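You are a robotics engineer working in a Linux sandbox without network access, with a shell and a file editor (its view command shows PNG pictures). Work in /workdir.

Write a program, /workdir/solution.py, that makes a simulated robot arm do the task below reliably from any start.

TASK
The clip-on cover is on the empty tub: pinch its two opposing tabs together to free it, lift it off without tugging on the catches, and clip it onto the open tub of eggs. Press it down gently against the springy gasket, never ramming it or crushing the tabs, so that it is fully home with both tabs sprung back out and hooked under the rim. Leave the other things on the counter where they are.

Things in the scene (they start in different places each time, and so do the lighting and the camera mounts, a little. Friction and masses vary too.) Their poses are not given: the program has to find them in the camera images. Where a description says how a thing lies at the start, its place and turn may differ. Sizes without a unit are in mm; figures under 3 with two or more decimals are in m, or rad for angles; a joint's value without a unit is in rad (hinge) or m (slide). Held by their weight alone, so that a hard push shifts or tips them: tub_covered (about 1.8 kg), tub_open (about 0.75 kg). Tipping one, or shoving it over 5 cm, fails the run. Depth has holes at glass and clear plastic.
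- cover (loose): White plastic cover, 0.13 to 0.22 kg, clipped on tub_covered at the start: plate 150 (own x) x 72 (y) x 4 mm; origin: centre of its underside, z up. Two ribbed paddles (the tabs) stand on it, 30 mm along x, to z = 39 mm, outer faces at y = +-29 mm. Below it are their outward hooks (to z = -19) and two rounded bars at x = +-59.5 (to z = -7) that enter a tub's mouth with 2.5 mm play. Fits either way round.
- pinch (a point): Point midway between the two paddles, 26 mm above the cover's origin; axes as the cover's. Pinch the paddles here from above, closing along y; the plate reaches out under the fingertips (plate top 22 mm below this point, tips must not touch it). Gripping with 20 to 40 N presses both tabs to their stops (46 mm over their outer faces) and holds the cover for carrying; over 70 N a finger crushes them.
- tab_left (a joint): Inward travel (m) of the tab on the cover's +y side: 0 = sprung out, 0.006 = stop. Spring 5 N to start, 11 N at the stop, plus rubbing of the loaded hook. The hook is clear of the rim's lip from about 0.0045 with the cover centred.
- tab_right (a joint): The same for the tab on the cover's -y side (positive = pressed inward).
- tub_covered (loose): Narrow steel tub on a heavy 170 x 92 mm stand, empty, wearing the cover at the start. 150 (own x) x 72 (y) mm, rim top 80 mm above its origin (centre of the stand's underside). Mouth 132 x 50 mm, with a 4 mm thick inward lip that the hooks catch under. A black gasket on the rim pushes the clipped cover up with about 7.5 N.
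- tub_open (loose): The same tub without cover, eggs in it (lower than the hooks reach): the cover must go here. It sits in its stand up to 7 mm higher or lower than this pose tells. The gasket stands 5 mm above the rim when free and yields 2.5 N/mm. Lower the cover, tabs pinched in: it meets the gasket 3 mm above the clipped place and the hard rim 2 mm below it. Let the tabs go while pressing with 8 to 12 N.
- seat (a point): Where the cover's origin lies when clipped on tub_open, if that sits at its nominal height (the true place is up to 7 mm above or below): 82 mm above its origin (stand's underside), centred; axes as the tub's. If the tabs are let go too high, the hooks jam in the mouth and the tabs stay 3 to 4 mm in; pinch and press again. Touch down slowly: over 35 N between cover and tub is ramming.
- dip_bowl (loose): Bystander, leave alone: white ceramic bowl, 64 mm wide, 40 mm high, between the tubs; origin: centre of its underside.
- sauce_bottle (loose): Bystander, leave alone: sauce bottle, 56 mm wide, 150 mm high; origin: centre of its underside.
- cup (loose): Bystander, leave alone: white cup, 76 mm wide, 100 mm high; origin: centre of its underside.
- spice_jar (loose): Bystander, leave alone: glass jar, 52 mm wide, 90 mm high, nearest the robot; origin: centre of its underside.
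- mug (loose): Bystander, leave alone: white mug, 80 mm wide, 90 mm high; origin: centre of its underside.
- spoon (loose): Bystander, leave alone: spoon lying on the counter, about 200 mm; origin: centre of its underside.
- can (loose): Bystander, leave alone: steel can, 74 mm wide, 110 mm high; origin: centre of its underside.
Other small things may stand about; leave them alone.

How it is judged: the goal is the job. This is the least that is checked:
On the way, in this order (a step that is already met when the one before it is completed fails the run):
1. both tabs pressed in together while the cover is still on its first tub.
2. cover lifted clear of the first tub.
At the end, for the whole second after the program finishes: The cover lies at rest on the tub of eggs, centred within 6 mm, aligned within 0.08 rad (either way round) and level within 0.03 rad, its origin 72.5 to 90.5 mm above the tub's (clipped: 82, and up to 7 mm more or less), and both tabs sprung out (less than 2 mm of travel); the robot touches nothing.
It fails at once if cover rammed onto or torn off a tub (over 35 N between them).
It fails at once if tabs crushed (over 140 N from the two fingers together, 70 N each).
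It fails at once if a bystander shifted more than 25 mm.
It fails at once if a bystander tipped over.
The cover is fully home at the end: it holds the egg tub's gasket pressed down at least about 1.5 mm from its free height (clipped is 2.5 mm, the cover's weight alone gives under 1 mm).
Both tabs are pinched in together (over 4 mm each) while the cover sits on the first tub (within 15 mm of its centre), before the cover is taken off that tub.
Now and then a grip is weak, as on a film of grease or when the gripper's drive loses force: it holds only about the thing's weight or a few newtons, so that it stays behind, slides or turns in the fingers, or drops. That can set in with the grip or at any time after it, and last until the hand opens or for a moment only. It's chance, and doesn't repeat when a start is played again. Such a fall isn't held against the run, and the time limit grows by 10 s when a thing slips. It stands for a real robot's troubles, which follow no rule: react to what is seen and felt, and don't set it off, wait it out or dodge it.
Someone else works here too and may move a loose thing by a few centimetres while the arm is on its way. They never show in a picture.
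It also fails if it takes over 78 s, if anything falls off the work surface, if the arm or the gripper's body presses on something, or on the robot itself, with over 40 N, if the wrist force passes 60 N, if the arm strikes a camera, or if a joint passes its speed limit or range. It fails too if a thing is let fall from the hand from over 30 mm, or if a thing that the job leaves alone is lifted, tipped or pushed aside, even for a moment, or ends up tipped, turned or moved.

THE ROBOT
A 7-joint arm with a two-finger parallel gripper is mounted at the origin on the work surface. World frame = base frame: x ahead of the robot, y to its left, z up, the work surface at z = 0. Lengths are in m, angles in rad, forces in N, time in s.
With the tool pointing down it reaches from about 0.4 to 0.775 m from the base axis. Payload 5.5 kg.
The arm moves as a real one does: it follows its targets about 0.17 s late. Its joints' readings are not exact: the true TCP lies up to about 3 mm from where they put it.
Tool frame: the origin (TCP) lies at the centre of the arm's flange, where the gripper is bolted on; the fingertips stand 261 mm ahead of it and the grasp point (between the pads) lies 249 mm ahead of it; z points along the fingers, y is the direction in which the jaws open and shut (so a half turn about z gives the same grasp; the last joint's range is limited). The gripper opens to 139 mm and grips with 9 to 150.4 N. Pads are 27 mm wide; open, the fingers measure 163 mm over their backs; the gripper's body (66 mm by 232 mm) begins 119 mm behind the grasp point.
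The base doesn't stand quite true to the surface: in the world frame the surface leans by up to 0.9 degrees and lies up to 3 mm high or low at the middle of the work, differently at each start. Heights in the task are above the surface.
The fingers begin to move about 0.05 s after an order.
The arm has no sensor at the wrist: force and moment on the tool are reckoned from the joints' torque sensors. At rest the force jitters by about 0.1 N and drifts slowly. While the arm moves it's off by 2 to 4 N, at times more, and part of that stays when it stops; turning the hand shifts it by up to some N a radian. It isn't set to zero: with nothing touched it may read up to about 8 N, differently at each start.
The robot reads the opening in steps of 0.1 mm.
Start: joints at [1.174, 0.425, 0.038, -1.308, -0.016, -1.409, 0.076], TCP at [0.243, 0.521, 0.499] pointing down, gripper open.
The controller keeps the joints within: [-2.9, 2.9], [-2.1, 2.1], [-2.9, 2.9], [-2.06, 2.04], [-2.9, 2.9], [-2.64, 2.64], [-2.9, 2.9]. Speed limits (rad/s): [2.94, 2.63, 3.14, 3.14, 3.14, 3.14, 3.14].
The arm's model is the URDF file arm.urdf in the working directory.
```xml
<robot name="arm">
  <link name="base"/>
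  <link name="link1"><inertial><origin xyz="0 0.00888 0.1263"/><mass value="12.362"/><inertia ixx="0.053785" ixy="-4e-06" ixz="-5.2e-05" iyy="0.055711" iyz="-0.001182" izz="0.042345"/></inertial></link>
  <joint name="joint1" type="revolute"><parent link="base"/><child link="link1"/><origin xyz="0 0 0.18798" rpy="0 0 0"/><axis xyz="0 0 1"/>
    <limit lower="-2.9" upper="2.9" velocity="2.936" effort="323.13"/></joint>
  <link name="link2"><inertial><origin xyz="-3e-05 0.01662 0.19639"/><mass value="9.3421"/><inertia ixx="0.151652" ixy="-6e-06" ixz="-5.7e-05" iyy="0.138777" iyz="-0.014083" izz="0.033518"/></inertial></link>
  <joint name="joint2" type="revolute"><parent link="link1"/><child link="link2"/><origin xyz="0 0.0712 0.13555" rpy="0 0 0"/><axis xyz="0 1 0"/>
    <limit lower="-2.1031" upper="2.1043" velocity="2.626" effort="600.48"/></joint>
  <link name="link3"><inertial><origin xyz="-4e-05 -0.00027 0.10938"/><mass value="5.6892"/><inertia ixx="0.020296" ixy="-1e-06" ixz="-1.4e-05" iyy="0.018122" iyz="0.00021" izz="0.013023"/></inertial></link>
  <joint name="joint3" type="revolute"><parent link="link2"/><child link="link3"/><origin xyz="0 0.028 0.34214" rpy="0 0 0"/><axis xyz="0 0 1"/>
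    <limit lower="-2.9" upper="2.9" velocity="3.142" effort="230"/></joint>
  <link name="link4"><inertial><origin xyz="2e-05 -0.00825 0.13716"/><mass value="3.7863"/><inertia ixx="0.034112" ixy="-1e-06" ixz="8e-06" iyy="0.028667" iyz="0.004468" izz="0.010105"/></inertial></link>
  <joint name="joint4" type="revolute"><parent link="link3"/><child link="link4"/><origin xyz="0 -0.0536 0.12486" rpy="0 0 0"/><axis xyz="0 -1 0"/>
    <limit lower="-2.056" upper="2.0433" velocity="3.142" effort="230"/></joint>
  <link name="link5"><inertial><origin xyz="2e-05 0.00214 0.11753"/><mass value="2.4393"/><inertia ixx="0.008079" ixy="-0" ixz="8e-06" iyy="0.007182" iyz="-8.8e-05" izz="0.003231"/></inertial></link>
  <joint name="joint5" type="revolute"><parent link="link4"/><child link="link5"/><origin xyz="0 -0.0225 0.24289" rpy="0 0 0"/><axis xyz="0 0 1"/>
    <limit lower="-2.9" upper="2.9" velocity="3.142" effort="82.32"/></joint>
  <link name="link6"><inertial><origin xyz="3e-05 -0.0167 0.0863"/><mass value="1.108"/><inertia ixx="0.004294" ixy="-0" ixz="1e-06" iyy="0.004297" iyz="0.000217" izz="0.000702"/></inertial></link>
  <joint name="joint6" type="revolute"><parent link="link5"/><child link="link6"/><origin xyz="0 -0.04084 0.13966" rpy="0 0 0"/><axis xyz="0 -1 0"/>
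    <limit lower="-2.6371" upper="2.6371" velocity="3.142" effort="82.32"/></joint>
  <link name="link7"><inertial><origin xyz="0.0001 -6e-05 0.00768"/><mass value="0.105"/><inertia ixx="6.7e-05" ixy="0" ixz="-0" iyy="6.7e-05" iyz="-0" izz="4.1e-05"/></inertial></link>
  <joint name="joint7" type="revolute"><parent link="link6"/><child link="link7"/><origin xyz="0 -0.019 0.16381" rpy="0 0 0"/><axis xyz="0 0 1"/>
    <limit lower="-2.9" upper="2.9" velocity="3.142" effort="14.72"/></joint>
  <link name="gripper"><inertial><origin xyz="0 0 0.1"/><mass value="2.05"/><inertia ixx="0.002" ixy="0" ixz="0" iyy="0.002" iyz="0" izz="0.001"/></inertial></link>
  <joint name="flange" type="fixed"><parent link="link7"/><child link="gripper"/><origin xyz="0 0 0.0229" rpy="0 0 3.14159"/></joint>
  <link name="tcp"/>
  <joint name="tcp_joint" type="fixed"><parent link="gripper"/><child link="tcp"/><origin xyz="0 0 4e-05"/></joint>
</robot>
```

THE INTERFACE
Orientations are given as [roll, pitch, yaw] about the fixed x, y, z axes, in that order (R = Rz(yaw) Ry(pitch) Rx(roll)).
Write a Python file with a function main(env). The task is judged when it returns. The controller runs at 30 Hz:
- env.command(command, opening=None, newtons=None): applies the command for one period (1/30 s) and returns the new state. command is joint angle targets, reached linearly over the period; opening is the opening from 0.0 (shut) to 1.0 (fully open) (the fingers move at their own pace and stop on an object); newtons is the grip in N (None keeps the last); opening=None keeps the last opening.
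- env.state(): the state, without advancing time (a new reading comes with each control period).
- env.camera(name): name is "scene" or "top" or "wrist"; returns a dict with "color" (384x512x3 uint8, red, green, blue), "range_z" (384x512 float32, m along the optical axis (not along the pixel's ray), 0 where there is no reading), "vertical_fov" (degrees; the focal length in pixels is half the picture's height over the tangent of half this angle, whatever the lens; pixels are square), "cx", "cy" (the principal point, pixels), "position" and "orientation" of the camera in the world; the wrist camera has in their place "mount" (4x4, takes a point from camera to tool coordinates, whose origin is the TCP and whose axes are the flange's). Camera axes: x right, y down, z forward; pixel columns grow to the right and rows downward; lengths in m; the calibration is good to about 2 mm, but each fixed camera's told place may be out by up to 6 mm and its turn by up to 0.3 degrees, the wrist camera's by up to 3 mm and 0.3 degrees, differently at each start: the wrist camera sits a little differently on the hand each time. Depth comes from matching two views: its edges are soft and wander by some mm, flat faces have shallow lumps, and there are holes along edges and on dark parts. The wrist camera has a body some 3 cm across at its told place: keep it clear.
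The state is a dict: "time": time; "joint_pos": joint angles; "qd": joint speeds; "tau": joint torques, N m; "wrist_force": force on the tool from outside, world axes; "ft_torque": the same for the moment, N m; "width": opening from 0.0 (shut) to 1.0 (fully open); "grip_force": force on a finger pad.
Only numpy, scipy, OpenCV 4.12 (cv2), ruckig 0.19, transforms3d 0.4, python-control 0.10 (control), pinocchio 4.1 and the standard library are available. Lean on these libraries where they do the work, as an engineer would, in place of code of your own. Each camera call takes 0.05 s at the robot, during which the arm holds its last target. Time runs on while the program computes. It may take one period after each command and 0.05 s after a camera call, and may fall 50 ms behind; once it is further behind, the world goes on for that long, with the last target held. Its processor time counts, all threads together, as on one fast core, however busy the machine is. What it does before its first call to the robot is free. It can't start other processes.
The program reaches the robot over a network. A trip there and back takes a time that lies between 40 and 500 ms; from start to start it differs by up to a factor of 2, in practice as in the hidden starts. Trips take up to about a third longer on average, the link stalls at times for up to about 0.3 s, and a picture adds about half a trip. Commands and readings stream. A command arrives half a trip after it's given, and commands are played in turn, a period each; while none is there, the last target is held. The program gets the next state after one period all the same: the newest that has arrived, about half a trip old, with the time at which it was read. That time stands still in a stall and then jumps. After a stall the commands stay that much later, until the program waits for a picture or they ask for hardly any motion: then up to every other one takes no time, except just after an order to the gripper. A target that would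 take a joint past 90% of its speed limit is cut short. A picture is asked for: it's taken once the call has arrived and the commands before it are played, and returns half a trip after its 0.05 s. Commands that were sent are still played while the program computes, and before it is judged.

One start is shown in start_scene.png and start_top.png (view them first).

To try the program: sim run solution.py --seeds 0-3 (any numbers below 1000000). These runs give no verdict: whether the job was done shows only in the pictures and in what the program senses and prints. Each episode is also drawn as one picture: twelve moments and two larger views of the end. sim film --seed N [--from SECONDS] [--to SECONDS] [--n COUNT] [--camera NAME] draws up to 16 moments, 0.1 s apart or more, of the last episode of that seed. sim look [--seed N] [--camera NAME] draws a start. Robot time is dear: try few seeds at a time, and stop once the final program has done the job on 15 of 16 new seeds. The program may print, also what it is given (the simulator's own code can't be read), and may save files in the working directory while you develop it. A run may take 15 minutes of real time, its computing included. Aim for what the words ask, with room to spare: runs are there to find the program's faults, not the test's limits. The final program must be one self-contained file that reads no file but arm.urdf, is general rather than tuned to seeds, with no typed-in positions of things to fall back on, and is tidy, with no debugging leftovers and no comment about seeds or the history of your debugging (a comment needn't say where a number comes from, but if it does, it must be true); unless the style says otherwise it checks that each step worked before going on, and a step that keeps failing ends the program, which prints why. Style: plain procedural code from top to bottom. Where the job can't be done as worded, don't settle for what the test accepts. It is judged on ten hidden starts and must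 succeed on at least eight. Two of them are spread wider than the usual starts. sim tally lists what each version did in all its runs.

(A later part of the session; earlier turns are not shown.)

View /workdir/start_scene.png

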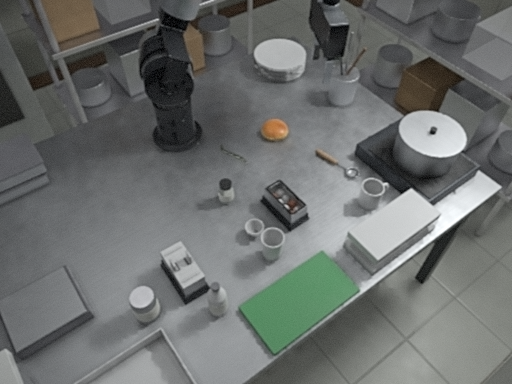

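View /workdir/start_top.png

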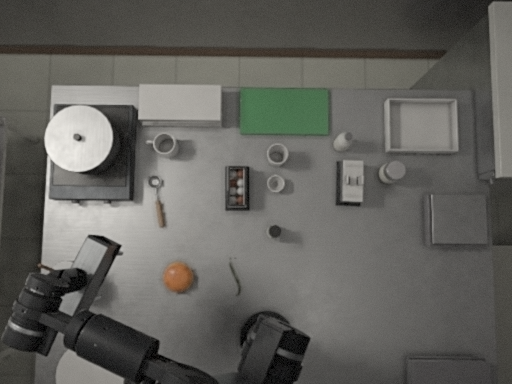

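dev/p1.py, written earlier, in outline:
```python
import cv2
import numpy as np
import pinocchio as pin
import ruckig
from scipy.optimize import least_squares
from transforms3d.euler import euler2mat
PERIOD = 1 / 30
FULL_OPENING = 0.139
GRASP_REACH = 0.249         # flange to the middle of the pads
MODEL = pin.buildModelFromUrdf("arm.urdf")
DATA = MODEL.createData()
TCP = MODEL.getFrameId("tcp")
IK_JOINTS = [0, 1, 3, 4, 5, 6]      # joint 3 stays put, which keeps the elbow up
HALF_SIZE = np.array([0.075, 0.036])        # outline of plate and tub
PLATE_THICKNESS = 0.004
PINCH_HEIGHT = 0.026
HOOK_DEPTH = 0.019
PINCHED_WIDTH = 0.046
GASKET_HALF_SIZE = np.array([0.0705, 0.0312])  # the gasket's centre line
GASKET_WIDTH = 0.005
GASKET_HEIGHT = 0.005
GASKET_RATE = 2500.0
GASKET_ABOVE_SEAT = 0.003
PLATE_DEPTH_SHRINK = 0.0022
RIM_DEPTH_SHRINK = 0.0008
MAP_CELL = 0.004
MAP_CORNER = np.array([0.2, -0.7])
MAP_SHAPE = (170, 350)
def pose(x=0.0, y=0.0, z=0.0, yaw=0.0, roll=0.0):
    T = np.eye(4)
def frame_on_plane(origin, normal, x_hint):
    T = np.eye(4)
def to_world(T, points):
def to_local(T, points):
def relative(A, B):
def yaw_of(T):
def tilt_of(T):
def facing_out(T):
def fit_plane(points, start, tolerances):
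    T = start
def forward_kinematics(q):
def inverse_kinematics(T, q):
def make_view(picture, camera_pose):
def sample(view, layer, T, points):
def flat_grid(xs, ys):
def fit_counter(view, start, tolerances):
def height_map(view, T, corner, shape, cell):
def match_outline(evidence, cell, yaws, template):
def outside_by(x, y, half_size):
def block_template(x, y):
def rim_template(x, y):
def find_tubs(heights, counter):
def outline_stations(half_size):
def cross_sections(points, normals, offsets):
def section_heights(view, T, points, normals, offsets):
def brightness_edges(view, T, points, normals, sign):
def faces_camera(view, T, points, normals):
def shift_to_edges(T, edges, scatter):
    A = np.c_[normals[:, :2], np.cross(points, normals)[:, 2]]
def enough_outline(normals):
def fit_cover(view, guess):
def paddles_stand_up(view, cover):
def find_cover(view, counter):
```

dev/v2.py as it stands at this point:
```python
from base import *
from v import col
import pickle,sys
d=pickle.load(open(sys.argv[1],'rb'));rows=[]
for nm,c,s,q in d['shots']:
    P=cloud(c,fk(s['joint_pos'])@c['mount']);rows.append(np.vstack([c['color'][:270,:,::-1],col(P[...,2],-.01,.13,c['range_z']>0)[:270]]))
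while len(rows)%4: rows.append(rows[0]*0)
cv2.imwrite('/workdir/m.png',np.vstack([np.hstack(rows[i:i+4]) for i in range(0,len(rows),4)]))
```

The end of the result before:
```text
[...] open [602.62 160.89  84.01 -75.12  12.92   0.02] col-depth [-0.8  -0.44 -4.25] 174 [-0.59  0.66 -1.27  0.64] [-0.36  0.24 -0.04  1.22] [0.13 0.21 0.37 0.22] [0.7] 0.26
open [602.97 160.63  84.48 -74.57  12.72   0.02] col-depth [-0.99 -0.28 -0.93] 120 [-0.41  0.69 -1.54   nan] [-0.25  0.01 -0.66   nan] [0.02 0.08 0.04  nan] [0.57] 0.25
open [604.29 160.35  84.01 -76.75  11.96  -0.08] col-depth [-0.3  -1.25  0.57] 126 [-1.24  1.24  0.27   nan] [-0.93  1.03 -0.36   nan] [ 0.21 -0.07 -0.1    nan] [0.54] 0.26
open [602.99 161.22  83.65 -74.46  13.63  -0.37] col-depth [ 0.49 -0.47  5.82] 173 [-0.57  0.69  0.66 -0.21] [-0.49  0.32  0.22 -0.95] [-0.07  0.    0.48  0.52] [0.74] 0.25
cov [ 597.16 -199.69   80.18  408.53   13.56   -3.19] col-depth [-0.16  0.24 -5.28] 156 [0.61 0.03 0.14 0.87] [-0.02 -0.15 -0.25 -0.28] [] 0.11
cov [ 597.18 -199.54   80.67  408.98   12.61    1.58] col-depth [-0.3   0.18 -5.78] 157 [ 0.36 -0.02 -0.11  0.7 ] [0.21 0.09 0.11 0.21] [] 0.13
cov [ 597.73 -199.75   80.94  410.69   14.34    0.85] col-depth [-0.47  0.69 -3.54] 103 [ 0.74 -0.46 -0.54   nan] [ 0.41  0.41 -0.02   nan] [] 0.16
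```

```bash
cd /workdir/dev; cat > p2.py <<'E'


# ---------------------------------------------------------------- arm

def send(arm, opening=None, newtons=None):
    """Play the current joint target for one period."""
    share = None if opening is None else opening / FULL_OPENING
    arm["state"] = arm["env"].command(arm["q"], share, newtons)


def hold(arm, seconds):
    for _ in range(round(seconds / PERIOD)):
        send(arm)


def target_pose(arm):
    return forward_kinematics(arm["q"])


def measured_pose(arm):
    return forward_kinematics(np.asarray(arm["state"]["joint_pos"]))


def width(arm):
    return arm["state"]["width"] * FULL_OPENING


def path_between(A, B):
    """Pose as a function of progress from 0 to 1, sweeping round the base rather than past it."""
    start, end = (np.array([np.hypot(*T[:2, 3]), np.arctan2(T[1, 3], T[0, 3]), T[2, 3]]) for T in (A, B))
    turn = pin.log3((pose(yaw=start[1] - end[1]) @ B)[:3, :3] @ A[:3, :3].T)

    def at(progress):
        radius, bearing, z = start + progress * (end - start)
        T = pose(radius * np.cos(bearing), radius * np.sin(bearing), z, bearing - start[1])
        T[:3, :3] = T[:3, :3] @ pin.exp3(progress * turn) @ A[:3, :3]
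        return T
    return at


def move(arm, goal, speed=0.35, stop_if=None):
    """Move the hand smoothly to `goal`. Returns False if stop_if(arm) cut the move short."""
    start = target_pose(arm)
    step = relative(start, goal)
    length = max(np.linalg.norm(step[:3, 3]), 0.25 * np.linalg.norm(pin.log3(step[:3, :3])), 1e-5)
    request, timing = ruckig.InputParameter(1), ruckig.Trajectory(1)
    request.target_position = [length]
    request.max_velocity, request.max_acceleration, request.max_jerk = [speed], [0.8], [5.0]
    ruckig.Ruckig(1).calculate(request, timing)
    path = path_between(start, goal)
    for t in np.arange(PERIOD, timing.duration + PERIOD, PERIOD):
        q = inverse_kinematics(path(timing.at_time(min(t, timing.duration))[0][0] / length), arm["q"])
        if q is None:
            raise RuntimeError("a needed pose is out of the arm's reach")
        arm["q"] = q
        send(arm)
        if stop_if is not None and stop_if(arm):
            return False
    return True


def look(arm):
    """Wrist picture, taken once the arm has come to rest."""
    hold(arm, 0.4)
    picture = arm["env"].camera("wrist")
    send(arm)
    hand = measured_pose(arm)
    view = make_view(picture, hand @ arm["mount_fix"] @ picture["mount"])
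    view["hand"] = hand
    return view
E
cat > rec.py <<'E'


import pickle as _pk
_main=main
class _Rec:
    def __init__(s,env): s.env=env;s.log=[];s.pics=[];s.tag=None
    def state(s): return s.env.state()
    def command(s,q,opening=None,newtons=None):
        r=s.env.command(q,opening,newtons);s.log.append((np.array(q),opening,newtons,r));return r
    def camera(s,n):
        c=s.env.camera(n);s.pics.append((n,c,len(s.log)))
        if s.tag is None: s.tag=int(abs(c['position'][0])*1e6)%100000
        return c
def main(env):
    r=_Rec(env)
    try: _main(r)
    finally:
        print('tag',r.tag)
        _pk.dump(dict(log=r.log,pics=r.pics),open(f'/workdir/data/run_{r.tag}.pkl','wb'))
E
cat > e2.py <<'E'

np.set_printoptions(suppress=True,linewidth=250,precision=2)
def sh(T): return None if T is None else np.r_[T[:3,3]*1e3,yaw_of(T)*1e3,T[:2,2]*1e3]
def main(env):
    arm={"env":env,"q":np.array(env.state()["joint_pos"]),"state":env.state(),"mount_fix":np.eye(4)}
    c=env.camera('top');T=pose(*c['position']);T[:3,:3]=euler2mat(*c['orientation'])
    v=make_view(c,T);C=fit_counter(v,pose(),(.03,.015,.008,.008));H=height_map(v,C,MAP_CORNER,MAP_SHAPE,MAP_CELL);cov,egg=find_tubs(H,C)
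    def st(n):
        F=[]
        for _ in range(4): send(arm);F.append(arm['state']['wrist_force'])
        s=arm['state'];print(n,round(s['time'],2),'z',round(target_pose(arm)[2,3]*1e3,2),'err',(measured_pose(arm)-target_pose(arm))[:3,3]*1e3,'F',np.mean(F,0),'M',s['ft_torque'],'w',round(width(arm)*1e3,1),round(s['grip_force'],1));return np.mean(F,0)
    G=pose(z=PINCH_HEIGHT+GRASP_REACH,roll=np.pi)
    V=cov@pose(-.015,0,.48,roll=np.pi);sg=np.sign(np.cross(cov[:3,3],cov[:3,0])[2])
    move(arm,V@pose(yaw=sg*1.4));v1=look(arm);C1=fit_counter(v1,pose(),(.015,.005,.002));a=find_cover(v1,C1)
    move(arm,V);send(arm,.08,30);v2=look(arm);C2=fit_counter(v2,pose(),(.015,.005,.002));b=find_cover(v2,C2)
    print(sh(a),sh(b),sh(C1),sh(C2),sep='\n')
    R1,R2=v1['hand'][:3,:3],v2['hand'][:3,:3]
    e=np.linalg.solve((R1-R2)[:2,:2],(C2-C1)[:2,2]) # tool-frame change of the normal
    w=np.cross([0,0,-1.],np.r_[e,0]);F=np.eye(4);F[:3,:3]=pin.exp3(w)
    a2=v1['hand']@F@relative(v1['hand'],a);b2=v2['hand']@F@relative(v2['hand'],b)
    F[:2,3]=np.linalg.solve((R1-R2)[:2,:2],(b2-a2)[:2,3]);print('fix',w*1e3,F[:2,3]*1e3,'plain',np.linalg.solve((R1-R2)[:2,:2],(b-a)[:2,3])*1e3)
    arm['mount_fix']=F;cover=v2['hand']@F@relative(v2['hand'],b);C=v2['hand']@F@relative(v2['hand'],C2)
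    cover=frame_on_plane(cover[:3,3],C[:3,2],cover[:3,0]);print(sh(cover))
    move(arm,cover@pose(z=.035)@G);v=look(arm);cover=fit_cover(v,cover);print('pre',sh(cover));cover=frame_on_plane(cover[:3,3],C[:3,2],cover[:3,0])
    move(arm,cover@G,.08);v=look(arm);c0=fit_cover(v,cover);print('at',sh(c0));st('open')
    send(arm,0.0,30);hold(arm,1.2);st('pinched');v=look(arm);c1=fit_cover(v,cover);print('pinched',sh(c1),'in hand',sh(relative(v['hand']@np.linalg.inv(G),c1)))
    for z in (.002,.004,.008):
        move(arm,cover@pose(z=z)@G,.02);hold(arm,.9);st('lift')
    move(arm,cover@pose(z=.08)@G,.15);v=look(arm);held=relative(v['hand'],fit_cover(v,v['hand']@np.linalg.inv(G)));print('held',sh(G@held))
    seat=frame_on_plane(egg[:3,3]+[0,0,.082],C[:3,2],egg[:3,0])
    for D in(.1,.085,.06):
        move(arm,seat@pose(-D,0,.07)@G);v=look(arm);C=fit_counter(v,C,(.015,.005,.002));seat=find_seat(v,C,seat);held=relative(v['hand'],fit_cover(v,v['hand']@held));print('seat',sh(seat),'held',sh(G@held))
    G=np.linalg.inv(held)
    move(arm,seat@pose(z=.07)@G);move(arm,seat@pose(z=.026)@G,.1);hold(arm,.9);F0=st('above')
    for z in (22,19,17,16,15,13,10,7,5,4,3,2,1,0,-1,-1.5,-2,-2.4,-2.8,-3.2,-3.6,-4):
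        move(arm,seat@pose(z=z*1e-3)@G,.02);hold(arm,.8);F=st(z)
        if z==5:F0=F
        if (F-F0)[2]>(17 if z<5 else 8):break
    if z>5: return
    move(arm,seat@pose(z=-.001)@G,.02);hold(arm,.8);st('back')
    for w in (48,52,55,57,59,80):
        send(arm,w*1e-3);hold(arm,.8);st(('open',w))
    move(arm,seat@pose(z=.05)@G,.1);v=look(arm);print('end',sh(relative(seat,fit_cover(v,seat))))
E
cat p1.py p2.py e2.py rec.py > x.py; cd ..; sim run dev/x.py --seeds 1-2
```

```text
seed 1: ran (62.3 s, 0.29 s of it while the program computed)
  peaks (forces smoothed over 0.04 s; joint_speed as a share of its limit): {'wrist_N': 20.67, 'joint_speed': 0.44}
  printed:
    [ 600.32 -200.54   80.53  410.52   11.34   -0.48]
    [ 597.3  -199.61   80.59  410.17   14.1    -0.18]
    [ -0.    -0.09   6.35   0.07   4.92 -10.98]
    [ 0.07  0.    6.09 -0.01 13.88  0.89]
    fix [-4.32 10.71  0.  ] [-4.33  0.74] plain [-0.09  2.45]
    [ 598.26 -201.87   80.76  410.09    2.35    0.28]
    pre [ 597.65 -202.24   80.93  409.85    3.27    0.41]
    at [ 597.15 -202.73   81.19  410.83    3.97    0.32]
    open 10.29 z 355.93 err [ 0.02  0.   -0.09] F [-3.02 -2.07  1.25] M [-0.04 -0.04 -0.15] w 79.9 0.0
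    pinched 11.7 z 355.93 err [ 0.03 -0.08 -0.07] F [-3.37 -1.31  6.29] M [ 0.17  0.29 -0.14] w 45.5 30.0
    pinched [ 597.   -201.94   81.01  411.3     3.46    2.24] in hand [-0.44  0.68  0.14  1.41  1.7   1.15]
    lift 13.93 z 357.93 err [-0.01 -0.08 -0.05] F [-0.76 -1.15  0.84] M [ 0.04 -0.27 -0.11] w 45.3 30.0
    lift 15.22 z 359.93 err [-0.02 -0.01  0.01] F [-2.35 -1.05 -2.34] M [-0.05  0.13 -0.07] w 45.3 30.0
    lift 16.62 z 363.93 err [-0.03 -0.06  0.13] F [-4.68 -2.31 -2.51] M [-0.07  0.19 -0.14] w 45.3 30.0
    held [-0.51  0.96  0.   -2.7   0.11  3.34]
    seat [602.17 159.21  85.28 -76.15   3.14   4.8 ] held [-0.56  0.27  0.05  5.51  1.86  2.8 ]
    seat [602.65 159.12  85.34 -75.35   2.69   5.03] held [-0.73  0.3   0.09  4.88  1.46  0.62]
    seat [602.07 159.17  85.31 -77.52   2.37   4.74] held [-0.63  0.39  0.05  2.3   1.2   4.69]
    above 26.66 z 386.26 err [ 0.01  0.01 -0.03] F [-3.74 -2.79 -2.4 ] M [-0.06  0.15 -0.33] w 45.3 30.0
    22 27.93 z 382.26 err [0.   0.01 0.06] F [-4.4  -2.29 -2.43] M [-0.04  0.18 -0.31] w 45.3 30.0
    19 29.15 z 379.26 err [ 0.04 -0.07 -0.14] F [-4.05 -2.49 -2.81] M [-0.04  0.2  -0.31] w 45.3 30.0
    17 30.34 z 377.26 err [ 0.01 -0.05  0.04] F [-4.74 -2.78 -2.72] M [-0.04  0.2  -0.36] w 45.3 30.0
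    16 31.48 z 376.26 err [ 0.03 -0.06 -0.04] F [-4.12 -2.94 -2.53] M [-0.05  0.18 -0.35] w 45.3 30.0
    15 32.58 z 375.26 err [ 0.02 -0.04  0.02] F [-4.58 -2.8  -2.27] M [-0.07  0.18 -0.35] w 45.3 30.0
    13 33.81 z 373.26 err [ 0.02 -0.01 -0.1 ] F [-5.12 -2.75 -1.7 ] M [-0.08  0.14 -0.36] w 45.3 30.0
    10 35.03 z 370.26 err [0.02 0.01 0.02] F [-5.41 -2.95 -0.7 ] M [-0.12  0.07 -0.39] w 45.3 30.0
    7 36.29 z 367.26 err [ 0.01  0.03 -0.11] F [-5.73 -2.06  0.11] M [-0.12  0.02 -0.33] w 45.3 30.0
    5 37.48 z 365.26 err [-0.01  0.05  0.05] F [-5.27 -3.07  0.11] M [-0.14 -0.   -0.4 ] w 45.3 30.0
    4 38.62 z 364.26 err [ 0.01  0.05 -0.09] F [-4.46 -2.79 -0.62] M [-0.11  0.03 -0.35] w 45.3 30.0
    3 39.75 z 363.26 err [-0.01  0.06  0.02] F [-4.49 -2.12 -0.43] M [-0.1   0.02 -0.29] w 45.3 30.0
    2 40.88 z 362.26 err [-0.01  0.07 -0.06] F [-5.19 -1.38  0.07] M [-0.11  0.08 -0.26] w 45.3 30.0
    1 42.02 z 361.26 err [ 0.02 -0.    0.04] F [-6.55 -0.13  2.55] M [ 0.1   0.3  -0.26] w 45.3 30.0
    0 43.16 z 360.26 err [0.02 0.   0.04] F [-7.16  0.16  3.94] M [ 0.16  0.42 -0.29] w 45.3 30.0
    -1 44.27 z 359.26 err [0.03 0.01 0.07] F [-6.66 -0.54  5.97] M [ 0.17  0.55 -0.31] w 45.5 30.0
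    -1.5 45.38 z 358.76 err [0.02 0.01 0.16] F [-6.78 -0.91  7.14] M [ 0.18  0.64 -0.35] w 45.5 30.0
    -2 46.48 z 358.26 err [0.02 0.02 0.22] F [-7.92 -0.95  8.13] M [ 0.12  0.72 -0.37] w 45.5 30.0
    -2.4 47.52 z 357.86 err [0.02 0.01 0.28] F [-8.34 -0.94  8.92] M [ 0.18  0.82 -0.38] w 45.5 30.0
    -2.8 48.67 z 357.46 err [ 0.02 -0.    0.33] F [-8.   -0.47 10.1 ] M [ 0.33  0.89 -0.35] w 45.5 30.0
    -3.2 49.76 z 357.06 err [ 0.04 -0.01  0.43] F [-7.76 -0.98 11.49] M [ 0.21  0.89 -0.36] w 45.5 30.0
    -3.6 50.89 z 356.66 err [ 0.03 -0.02  0.75] F [-8.95 -1.08 16.16] M [ 0.13  1.21 -0.36] w 45.5 30.0
    -4 51.98 z 356.26 err [ 0.15 -0.11  1.08] F [-9.51 -0.21 20.98] M [ 0.24  1.36 -0.33] w 45.6 30.1
    back 53.22 z 359.26 err [ 0.27 -0.07 -1.36] F [-6.01  0.8   9.83] M [ 0.57  0.28 -0.31] w 45.5 30.0
    ('open', 48) 54.12 z 359.26 err [ 0.26 -0.22 -1.34] F [-6.01 -1.56  9.12] M [-0.02  0.23 -0.35] w 48.2 9.9
    ('open', 52) 55.15 z 359.26 err [ 0.26 -0.21 -1.34] F [-5.97 -1.51  8.86] M [ 0.04  0.22 -0.35] w 52.2 7.9
    ('open', 55) 56.11 z 359.26 err [ 0.26 -0.21 -1.34] F [-5.99 -1.29  8.74] M [ 0.07  0.24 -0.33] w 55.1 6.5
    ('open', 57) 57.07 z 359.26 err [ 0.26 -0.21 -1.34] F [-5.95 -1.26  8.65] M [ 0.1   0.2  -0.34] w 57.1 5.5
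    ('open', 59) 58.05 z 359.26 err [ 0.05 -0.32 -0.12] F [-5.55 -0.41  0.59] M [-0.03  0.1  -0.21] w 59.0 0.0
    ('open', 80) 58.99 z 359.26 err [ 0.01 -0.06 -0.04] F [-5.48 -0.53 -0.07] M [-0.02  0.14 -0.21] w 79.9 0.0
    end [ 1.04 -0.42 -0.62 -2.73  1.23  0.58]
    tag 71599
seed 2: ran (56.13 s, 0.27 s of it while the program computed)
  peaks (forces smoothed over 0.04 s; joint_speed as a share of its limit): {'wrist_N': 14.9, 'joint_speed': 0.44}; upsets: ['tub_open was moved 19 mm at 18.5 s']
  printed:
    [ 472.42  174.95   81.   -365.57   -3.52   -5.77]
    [ 470.94  176.1    81.   -363.87   -2.09   -5.94]
    [ 0.04  0.03 -5.46 -0.02 -4.69 -9.45]
    [ 0.    0.04 -3.86 -0.02 -1.69 -8.51]
    fix [ 2.44 -0.09  0.  ] [1.2  0.08] plain [ 1.16 -0.88]
    [ 472.36  176.4    80.99 -363.85   -2.64  -10.76]
    pre [ 472.93  175.94   81.27 -365.87   -3.5   -12.15]
    at [ 472.53  175.87   81.5  -362.36   -1.87  -10.37]
    open 8.86 z 356.25 err [ 0.03 -0.01 -0.07] F [-1.79 -1.86 -1.96] M [ 0.17 -0.14 -0.07] w 79.9 0.0
    pinched 10.27 z 356.25 err [ 0.02 -0.04 -0.06] F [-3.64 -2.27  3.11] M [ 0.06  0.26 -0.05] w 45.5 30.0
    pinched [ 472.63  175.85   81.26 -362.13   -2.07  -10.07] in hand [-0.28 -0.11  0.05  3.71  0.25  0.65]
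    lift 12.42 z 358.25 err [-0.02 -0.04 -0.02] F [-1.2  -1.9  -1.97] M [0.31 0.1  0.07] w 45.3 30.0
    lift 13.73 z 360.25 err [-0.01  0.03  0.02] F [-0.94 -2.48 -4.6 ] M [ 0.25 -0.13  0.02] w 45.3 30.0
    lift 15.07 z 364.25 err [ 0.   -0.05  0.13] F [-0.71 -1.03 -4.95] M [ 0.21 -0.13 -0.01] w 45.3 30.0
    held [ 0.17  0.31 -0.07 -2.44 -1.32  0.04]
    seat [ 471.55 -291.28   78.73 -398.57   -3.33  -10.22] held [-0.52  0.47 -0.    0.3   0.73  1.04]
    seat [ 471.74 -291.06   78.59 -398.     -3.56   -9.99] held [-0.69  0.56  0.03 -1.45  1.36 -0.61]
    seat [ 471.92 -291.06   78.61 -400.15   -3.16  -10.1 ] held [-0.49  0.6  -0.04 -2.9   0.49 -0.91]
    above 25.05 z 379.64 err [-0.01 -0.01  0.09] F [-1.33 -2.68 -2.98] M [ 0.15 -0.08  0.01] w 45.3 30.0
    22 26.32 z 375.64 err [-0.02 -0.06 -0.09] F [-0.71 -2.57 -2.89] M [ 0.15 -0.06  0.05] w 45.3 30.0
    19 27.55 z 372.64 err [0.02 0.02 0.02] F [-1.92 -3.17 -3.26] M [ 0.18 -0.12 -0.01] w 45.3 30.0
    17 28.74 z 370.64 err [ 0.02  0.02 -0.08] F [-1.12 -2.32 -2.97] M [ 0.14 -0.08  0.01] w 45.3 30.0
    16 29.89 z 369.64 err [0.05 0.06 0.03] F [-2.23 -2.52 -2.67] M [ 0.12 -0.12 -0.06] w 45.3 30.0
    15 31.02 z 368.64 err [ 0.06  0.05 -0.09] F [-2.39 -2.62 -2.82] M [ 0.14 -0.12 -0.06] w 45.3 30.0
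    13 32.23 z 366.64 err [0.06 0.05 0.  ] F [-2.22 -1.41 -3.17] M [ 0.11 -0.13 -0.1 ] w 45.3 30.0
    10 33.42 z 363.64 err [-0.03 -0.06 -0.1 ] F [-2.19 -0.89 -2.72] M [ 0.06 -0.11 -0.12] w 45.3 30.0
    7 34.69 z 360.64 err [-0.04 -0.1   0.01] F [-1.12 -1.79 -4.17] M [ 0.19 -0.13 -0.01] w 45.3 30.0
    5 35.89 z 358.64 err [ 0.02 -0.01 -0.04] F [ 0.04 -1.94 -4.39] M [ 0.21 -0.08  0.08] w 45.3 30.0
    4 36.98 z 357.64 err [-0.    0.    0.04] F [-0.99 -2.33 -4.13] M [ 0.22 -0.12  0.02] w 45.3 30.0
    3 38.15 z 356.64 err [-0.01  0.   -0.08] F [-1.06 -2.25 -2.61] M [ 0.19 -0.01  0.03] w 45.3 30.0
    2 39.29 z 355.64 err [ 0.   -0.01  0.04] F [-1.28 -0.72 -0.27] M [ 0.3   0.03 -0.01] w 45.3 30.0
    1 40.38 z 354.64 err [0.03 0.   0.02] F [-2.36 -0.73  1.56] M [ 0.28  0.1  -0.06] w 45.5 30.0
    0 41.56 z 353.64 err [ 0.04 -0.01  0.05] F [-2.4  -0.55  3.49] M [ 0.33  0.2  -0.05] w 45.5 30.0
    -1 42.68 z 352.64 err [ 0.03 -0.02  0.17] F [-3.18 -0.42  6.39] M [ 0.32  0.37 -0.06] w 45.5 30.0
    -1.5 43.77 z 352.14 err [ 0.03 -0.02  0.24] F [-3.59 -0.64  6.97] M [ 0.38  0.42 -0.06] w 45.5 30.0
    -2 44.89 z 351.64 err [ 0.03 -0.02  0.29] F [-4.13 -0.74  8.31] M [ 0.4   0.48 -0.08] w 45.5 30.0
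    -2.4 45.99 z 351.24 err [ 0.02 -0.02  0.51] F [-4.26  0.43 13.15] M [ 0.69  0.55 -0.07] w 45.5 30.0
    back 47.14 z 352.64 err [ 0.03 -0.01 -0.86] F [-3.41 -0.17 11.16] M [ 0.51  0.31 -0.08] w 45.5 30.0
    ('open', 48) 48.1 z 352.64 err [ 0.02 -0.01 -0.88] F [-3.28 -0.93  8.07] M [ 0.35  0.26 -0.08] w 48.2 9.9
    ('open', 52) 49.08 z 352.64 err [ 0.02 -0.01 -0.88] F [-3.11 -0.98  7.96] M [ 0.34  0.24 -0.07] w 52.2 7.9
    ('open', 55) 50.06 z 352.64 err [ 0.03 -0.01 -0.88] F [-3.14 -0.92  7.81] M [ 0.32  0.22 -0.08] w 55.1 6.5
    ('open', 57) 51.01 z 352.64 err [ 0.02 -0.01 -0.88] F [-3.05 -0.85  7.8 ] M [ 0.29  0.22 -0.08] w 57.1 5.5
    ('open', 59) 51.98 z 352.64 err [ 0.01  0.01 -0.56] F [-1.55 -1.41 -1.67] M [ 0.13 -0.11 -0.04] w 59.0 0.0
    ('open', 80) 52.96 z 352.64 err [ 0.01  0.   -0.02] F [-0.65 -0.88 -1.61] M [ 0.11 -0.07 -0.01] w 79.9 0.0
    end [ 0.43 -0.14  0.36  3.53  1.29  0.18]
    tag 43386
seed 1 drawn, picture: /workdir/pics/film_11_1.png
seed 2 drawn, picture: /workdir/pics/film_11_2.png
2 run
```

View /workdir/pics/film_11_1.png

```bash
cd /workdir/dev; cat > v4.py <<'E'
import pickle,sys,numpy as np,cv2
d=pickle.load(open(f'/workdir/data/run_{sys.argv[1]}.pkl','rb'))
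ims=[]
for i,(n,c,k) in enumerate(d['pics']):
    im=np.ascontiguousarray(c['color'][:270,:,::-1] if n=='wrist' else c['color'][40:310,:,::-1]);cv2.putText(im,f"{i} t={d['log'][min(k,len(d['log'])-1)][3]['time']:.1f}",(5,20),0,.6,(0,0,255),2);ims.append(im)
while len(ims)%4: ims.append(ims[0]*0)
cv2.imwrite('/workdir/m.png',np.vstack([np.hstack(ims[i:i+4]) for i in range(0,len(ims),4)]))
E
python3 v4.py 71599
cat > t5.py <<'E'
import os;os.chdir('/workdir')
from p1 import *
import pickle,sys
np.set_printoptions(suppress=True,linewidth=250,precision=2)
d=pickle.load(open(f'data/run_{sys.argv[1]}.pkl','rb'))
for q,o,n,s in d['log']:
    if float(sys.argv[2])<s['time']<float(sys.argv[3]): print(round(s['time'],2),round(forward_kinematics(q)[2,3]*1e3,2),round(forward_kinematics(s['joint_pos'])[2,3]*1e3,2),s['wrist_force'],round(s['width']*139,1),round(s['grip_force'],1),o)
E
python3 t5.py 71599 10.2 11.4;python3 t5.py 71599 50.8 53.2
```

View /workdir/m.png

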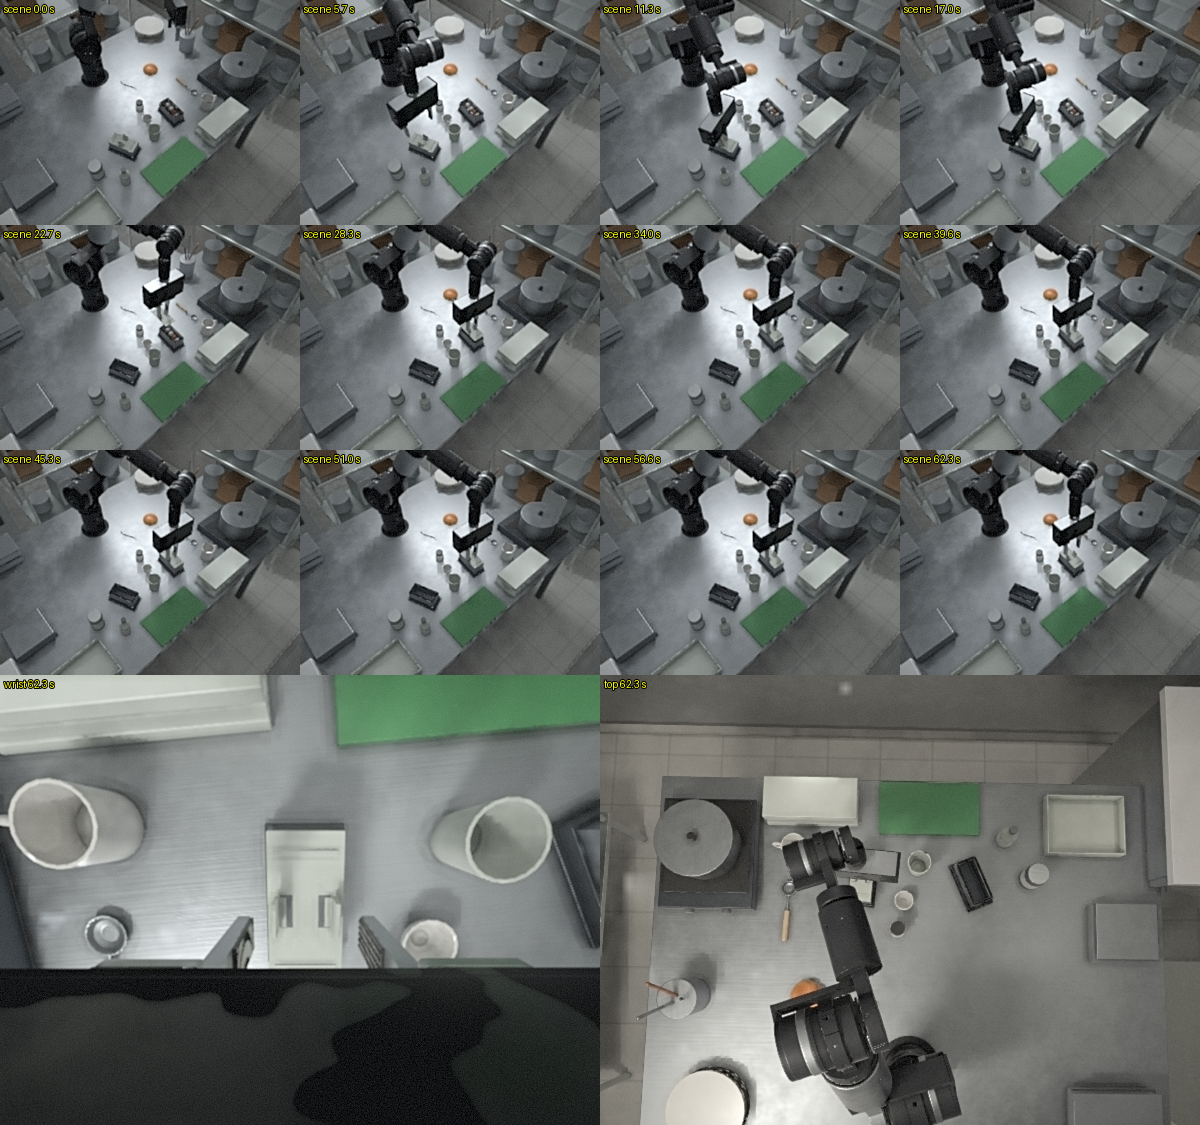

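```text
10.22 355.93 355.84 [-2.96 -2.07  1.21] 79.9 0.0 None
10.22 355.93 355.84 [-3.08 -2.1   1.24] 79.9 0.0 None
10.26 355.93 355.84 [-3.05 -2.02  1.27] 79.9 0.0 None
10.29 355.93 355.84 [-2.98 -2.1   1.29] 79.9 0.0 None
10.34 355.93 355.83 [-3.   -2.05  1.34] 79.9 0.0 0.0
10.39 355.93 355.83 [-3.1  -2.12  1.31] 79.9 0.0 None
10.43 355.93 355.83 [-3.04 -2.05  1.43] 79.9 0.0 None
10.46 355.93 355.83 [-3.05 -2.03  1.4 ] 79.9 0.0 None
10.47 355.93 355.83 [-3.02 -2.08  1.39] 79.9 0.0 None
10.5 355.93 355.83 [-3.03 -2.05  1.52] 79.9 0.0 None
10.53 355.93 355.82 [-2.94 -2.07  1.31] 79.9 0.0 None
10.57 355.93 355.82 [-3.01 -2.04  1.36] 79.9 0.0 None
10.6 355.93 355.82 [-2.93 -2.08  1.39] 79.9 0.0 None
10.67 355.93 355.82 [-2.97 -1.99  1.46] 79.9 0.0 None
10.71 355.93 355.82 [-2.9  -2.04  1.26] 77.9 0.0 None
10.74 355.93 355.82 [-2.86 -2.09  1.37] 71.9 0.0 None
10.78 355.93 355.82 [-2.93 -2.13  1.25] 63.9 0.0 None
10.81 355.93 355.85 [-2.16 -2.76  2.34] 55.1 7.1 None
10.84 355.93 355.87 [-3.16 -2.03  5.84] 46.0 11.4 None
10.87 355.93 355.86 [-3.02 -1.29  6.22] 45.5 29.7 None
10.9 355.93 355.87 [-3.47 -1.2   6.72] 45.5 30.0 None
10.93 355.93 355.86 [-3.55 -1.34  6.33] 45.5 30.0 None
10.95 355.93 355.86 [-3.49 -1.21  6.43] 45.5 30.0 None
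10.98 355.93 355.86 [-3.47 -1.23  6.34] 45.5 30.0 None
11.02 355.93 355.86 [-3.41 -1.17  6.37] 45.5 30.0 None
11.06 355.93 355.86 [-3.39 -1.18  6.32] 45.5 30.0 None
11.09 355.93 355.86 [-3.42 -1.24  6.33] 45.5 30.0 None
11.13 355.93 355.86 [-3.42 -1.17  6.45] 45.5 30.0 None
11.17 355.93 355.86 [-3.28 -1.3   6.37] 45.5 30.0 None
11.19 355.93 355.86 [-3.4  -1.16  6.36] 45.5 30.0 None
11.22 355.93 355.86 [-3.43 -1.31  6.31] 45.5 30.0 None
11.26 355.93 355.86 [-3.37 -1.21  6.37] 45.5 30.0 None
11.29 355.93 355.86 [-3.28 -1.33  6.33] 45.5 30.0 None
11.32 355.93 355.86 [-3.29 -1.32  6.33] 45.5 30.0 None
11.38 355.93 355.86 [-3.24 -1.22  6.34] 45.5 30.0 None
50.82 356.66 357.42 [-8.95 -1.13 16.12] 45.5 30.0 None
50.86 356.66 357.42 [-9.   -1.07 16.15] 45.5 30.0 None
50.89 356.66 357.41 [-8.93 -1.03 16.22] 45.5 30.0 None
50.92 356.63 357.41 [-8.95 -1.1  16.16] 45.5 30.0 None
50.95 356.47 357.41 [-9.   -1.12 16.1 ] 45.5 30.0 None
50.98 356.3 357.42 [-8.96 -1.05 16.15] 45.5 30.0 None
51.02 356.26 357.41 [-8.89 -0.99 16.16] 45.5 30.0 None
51.06 356.26 357.42 [-8.95 -0.98 16.18] 45.5 30.0 None
51.08 356.26 357.42 [-8.91 -1.08 16.11] 45.5 30.0 None
51.12 356.26 357.42 [-8.98 -0.99 16.02] 45.5 30.0 None
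51.15 356.26 357.41 [-8.96 -1.1  16.18] 45.5 30.0 None
51.17 356.26 357.42 [-8.9  -0.98 16.21] 45.5 30.0 None
51.2 356.26 357.41 [-8.86 -0.94 16.19] 45.5 30.0 None
51.23 356.26 357.42 [-8.98 -1.03 16.21] 45.5 30.0 None
51.29 356.26 357.41 [-8.86 -0.98 16.06] 45.5 30.0 None
51.33 356.26 357.41 [-9.31 -1.05 16.67] 45.5 30.1 None
51.33 356.26 357.41 [-9.31 -1.05 16.67] 45.5 30.1 None
51.34 356.26 357.4 [-9.02 -1.02 17.15] 45.5 30.0 None
51.38 356.26 357.39 [-8.86 -0.79 17.25] 45.5 30.0 None
51.44 356.26 357.37 [-9.1  -0.34 18.62] 45.6 30.1 None
51.48 356.26 357.36 [-9.16 -0.14 19.97] 45.6 30.1 None
51.49 356.26 357.35 [-9.33 -0.21 20.56] 45.6 30.1 None
51.52 356.26 357.35 [-9.36 -0.21 20.93] 45.6 30.1 None
51.56 356.26 357.35 [-9.42 -0.23 20.81] 45.6 30.1 None
51.62 356.26 357.35 [-9.58 -0.23 21.  ] 45.6 30.1 None
51.65 356.26 357.35 [-9.57 -0.22 20.93] 45.6 30.1 None
51.66 356.26 357.35 [-9.45 -0.26 20.96] 45.6 30.1 None
51.69 356.26 357.35 [-9.5  -0.29 21.01] 45.6 30.1 None
51.73 356.26 357.35 [-9.48 -0.21 20.99] 45.6 30.1 None
51.78 356.26 357.35 [-9.56 -0.26 21.01] 45.6 30.1 None
51.81 356.26 357.35 [-9.51 -0.18 20.9 ] 45.6 30.1 None
51.84 356.26 357.34 [-9.51 -0.35 21.15] 45.6 30.1 None
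51.88 356.26 357.35 [-9.41 -0.21 21.01] 45.6 30.1 None
51.92 356.26 357.35 [-9.51 -0.18 20.9 ] 45.6 30.1 None
51.96 356.26 357.35 [-9.57 -0.2  21.05] 45.6 30.1 None
51.98 356.26 357.35 [-9.54 -0.26 20.98] 45.6 30.1 None
52.01 356.29 357.34 [-9.56 -0.29 20.96] 45.6 30.1 None
52.04 356.51 357.35 [-9.39 -0.27 20.93] 45.6 30.1 None
52.08 357.01 357.34 [-9.57 -0.3  21.03] 45.6 30.1 None
52.12 357.67 357.35 [-9.54 -0.32 20.95] 45.6 30.1 None
52.14 358.33 357.35 [-9.54 -0.24 21.02] 45.6 30.1 None
52.17 358.89 357.34 [-9.61 -0.27 20.99] 45.6 30.1 None
52.21 359.2 357.35 [-9.52 -0.26 20.85] 45.6 30.1 None
52.26 359.26 357.35 [-9.48 -0.32 20.98] 45.6 30.1 None
52.29 359.26 357.35 [-9.57 -0.28 20.89] 45.6 30.1 None
52.32 359.26 357.35 [-9.5  -0.31 20.92] 45.6 30.1 None
52.35 359.26 357.35 [-9.48 -0.28 20.92] 45.6 30.1 None
52.38 359.26 357.35 [-9.42 -0.28 20.88] 45.6 30.1 None
52.38 359.26 357.35 [-9.42 -0.28 20.88] 45.6 30.1 None
52.39 359.26 357.35 [-9.48 -0.29 20.91] 45.6 30.1 None
52.42 359.26 357.34 [-9.44 -0.3  20.94] 45.6 30.1 None
52.52 359.26 357.36 [-9.06 -0.29 19.8 ] 45.6 30.0 None
52.54 359.26 357.39 [-8.23 -0.04 17.52] 45.5 30.1 None
52.57 359.26 357.44 [-7.41 -0.21 14.19] 45.5 30.0 None
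52.6 359.26 357.52 [-6.56 -0.08 11.23] 45.5 30.0 None
52.66 359.26 357.66 [-6.14  0.34 10.61] 45.5 30.0 None
52.69 359.26 357.73 [-6.27  0.54 10.49] 45.5 30.0 None
52.73 359.26 357.78 [-6.16  0.72 10.2 ] 45.5 30.0 None
52.76 359.26 357.83 [-6.07  0.66 10.1 ] 45.5 30.0 None
52.78 359.26 357.84 [-6.03  0.65  9.99] 45.5 30.0 None
52.82 359.26 357.86 [-5.97  0.59  9.87] 45.5 30.0 None
52.85 359.26 357.88 [-6.01  0.7   9.91] 45.5 30.0 None
52.89 359.26 357.89 [-6.    0.79  9.82] 45.5 30.0 None
52.92 359.26 357.89 [-6.07  0.67  9.81] 45.5 30.0 None
52.96 359.26 357.9 [-6.    0.69  9.81] 45.5 30.0 None
52.99 359.26 357.9 [-5.97  0.81  9.79] 45.5 30.0 None
53.02 359.26 357.9 [-6.05  0.73  9.78] 45.5 30.0 None
53.05 359.26 357.9 [-6.01  0.8   9.87] 45.5 30.0 None
53.08 359.26 357.9 [-6.02  0.78  9.85] 45.5 30.0 None
53.12 359.26 357.91 [-6.04  0.76  9.81] 45.5 30.0 None
53.16 359.26 357.9 [-6.05  0.84  9.91] 45.5 30.0 None
53.19 359.26 357.9 [-5.92  0.8   9.79] 45.5 30.0 None
```

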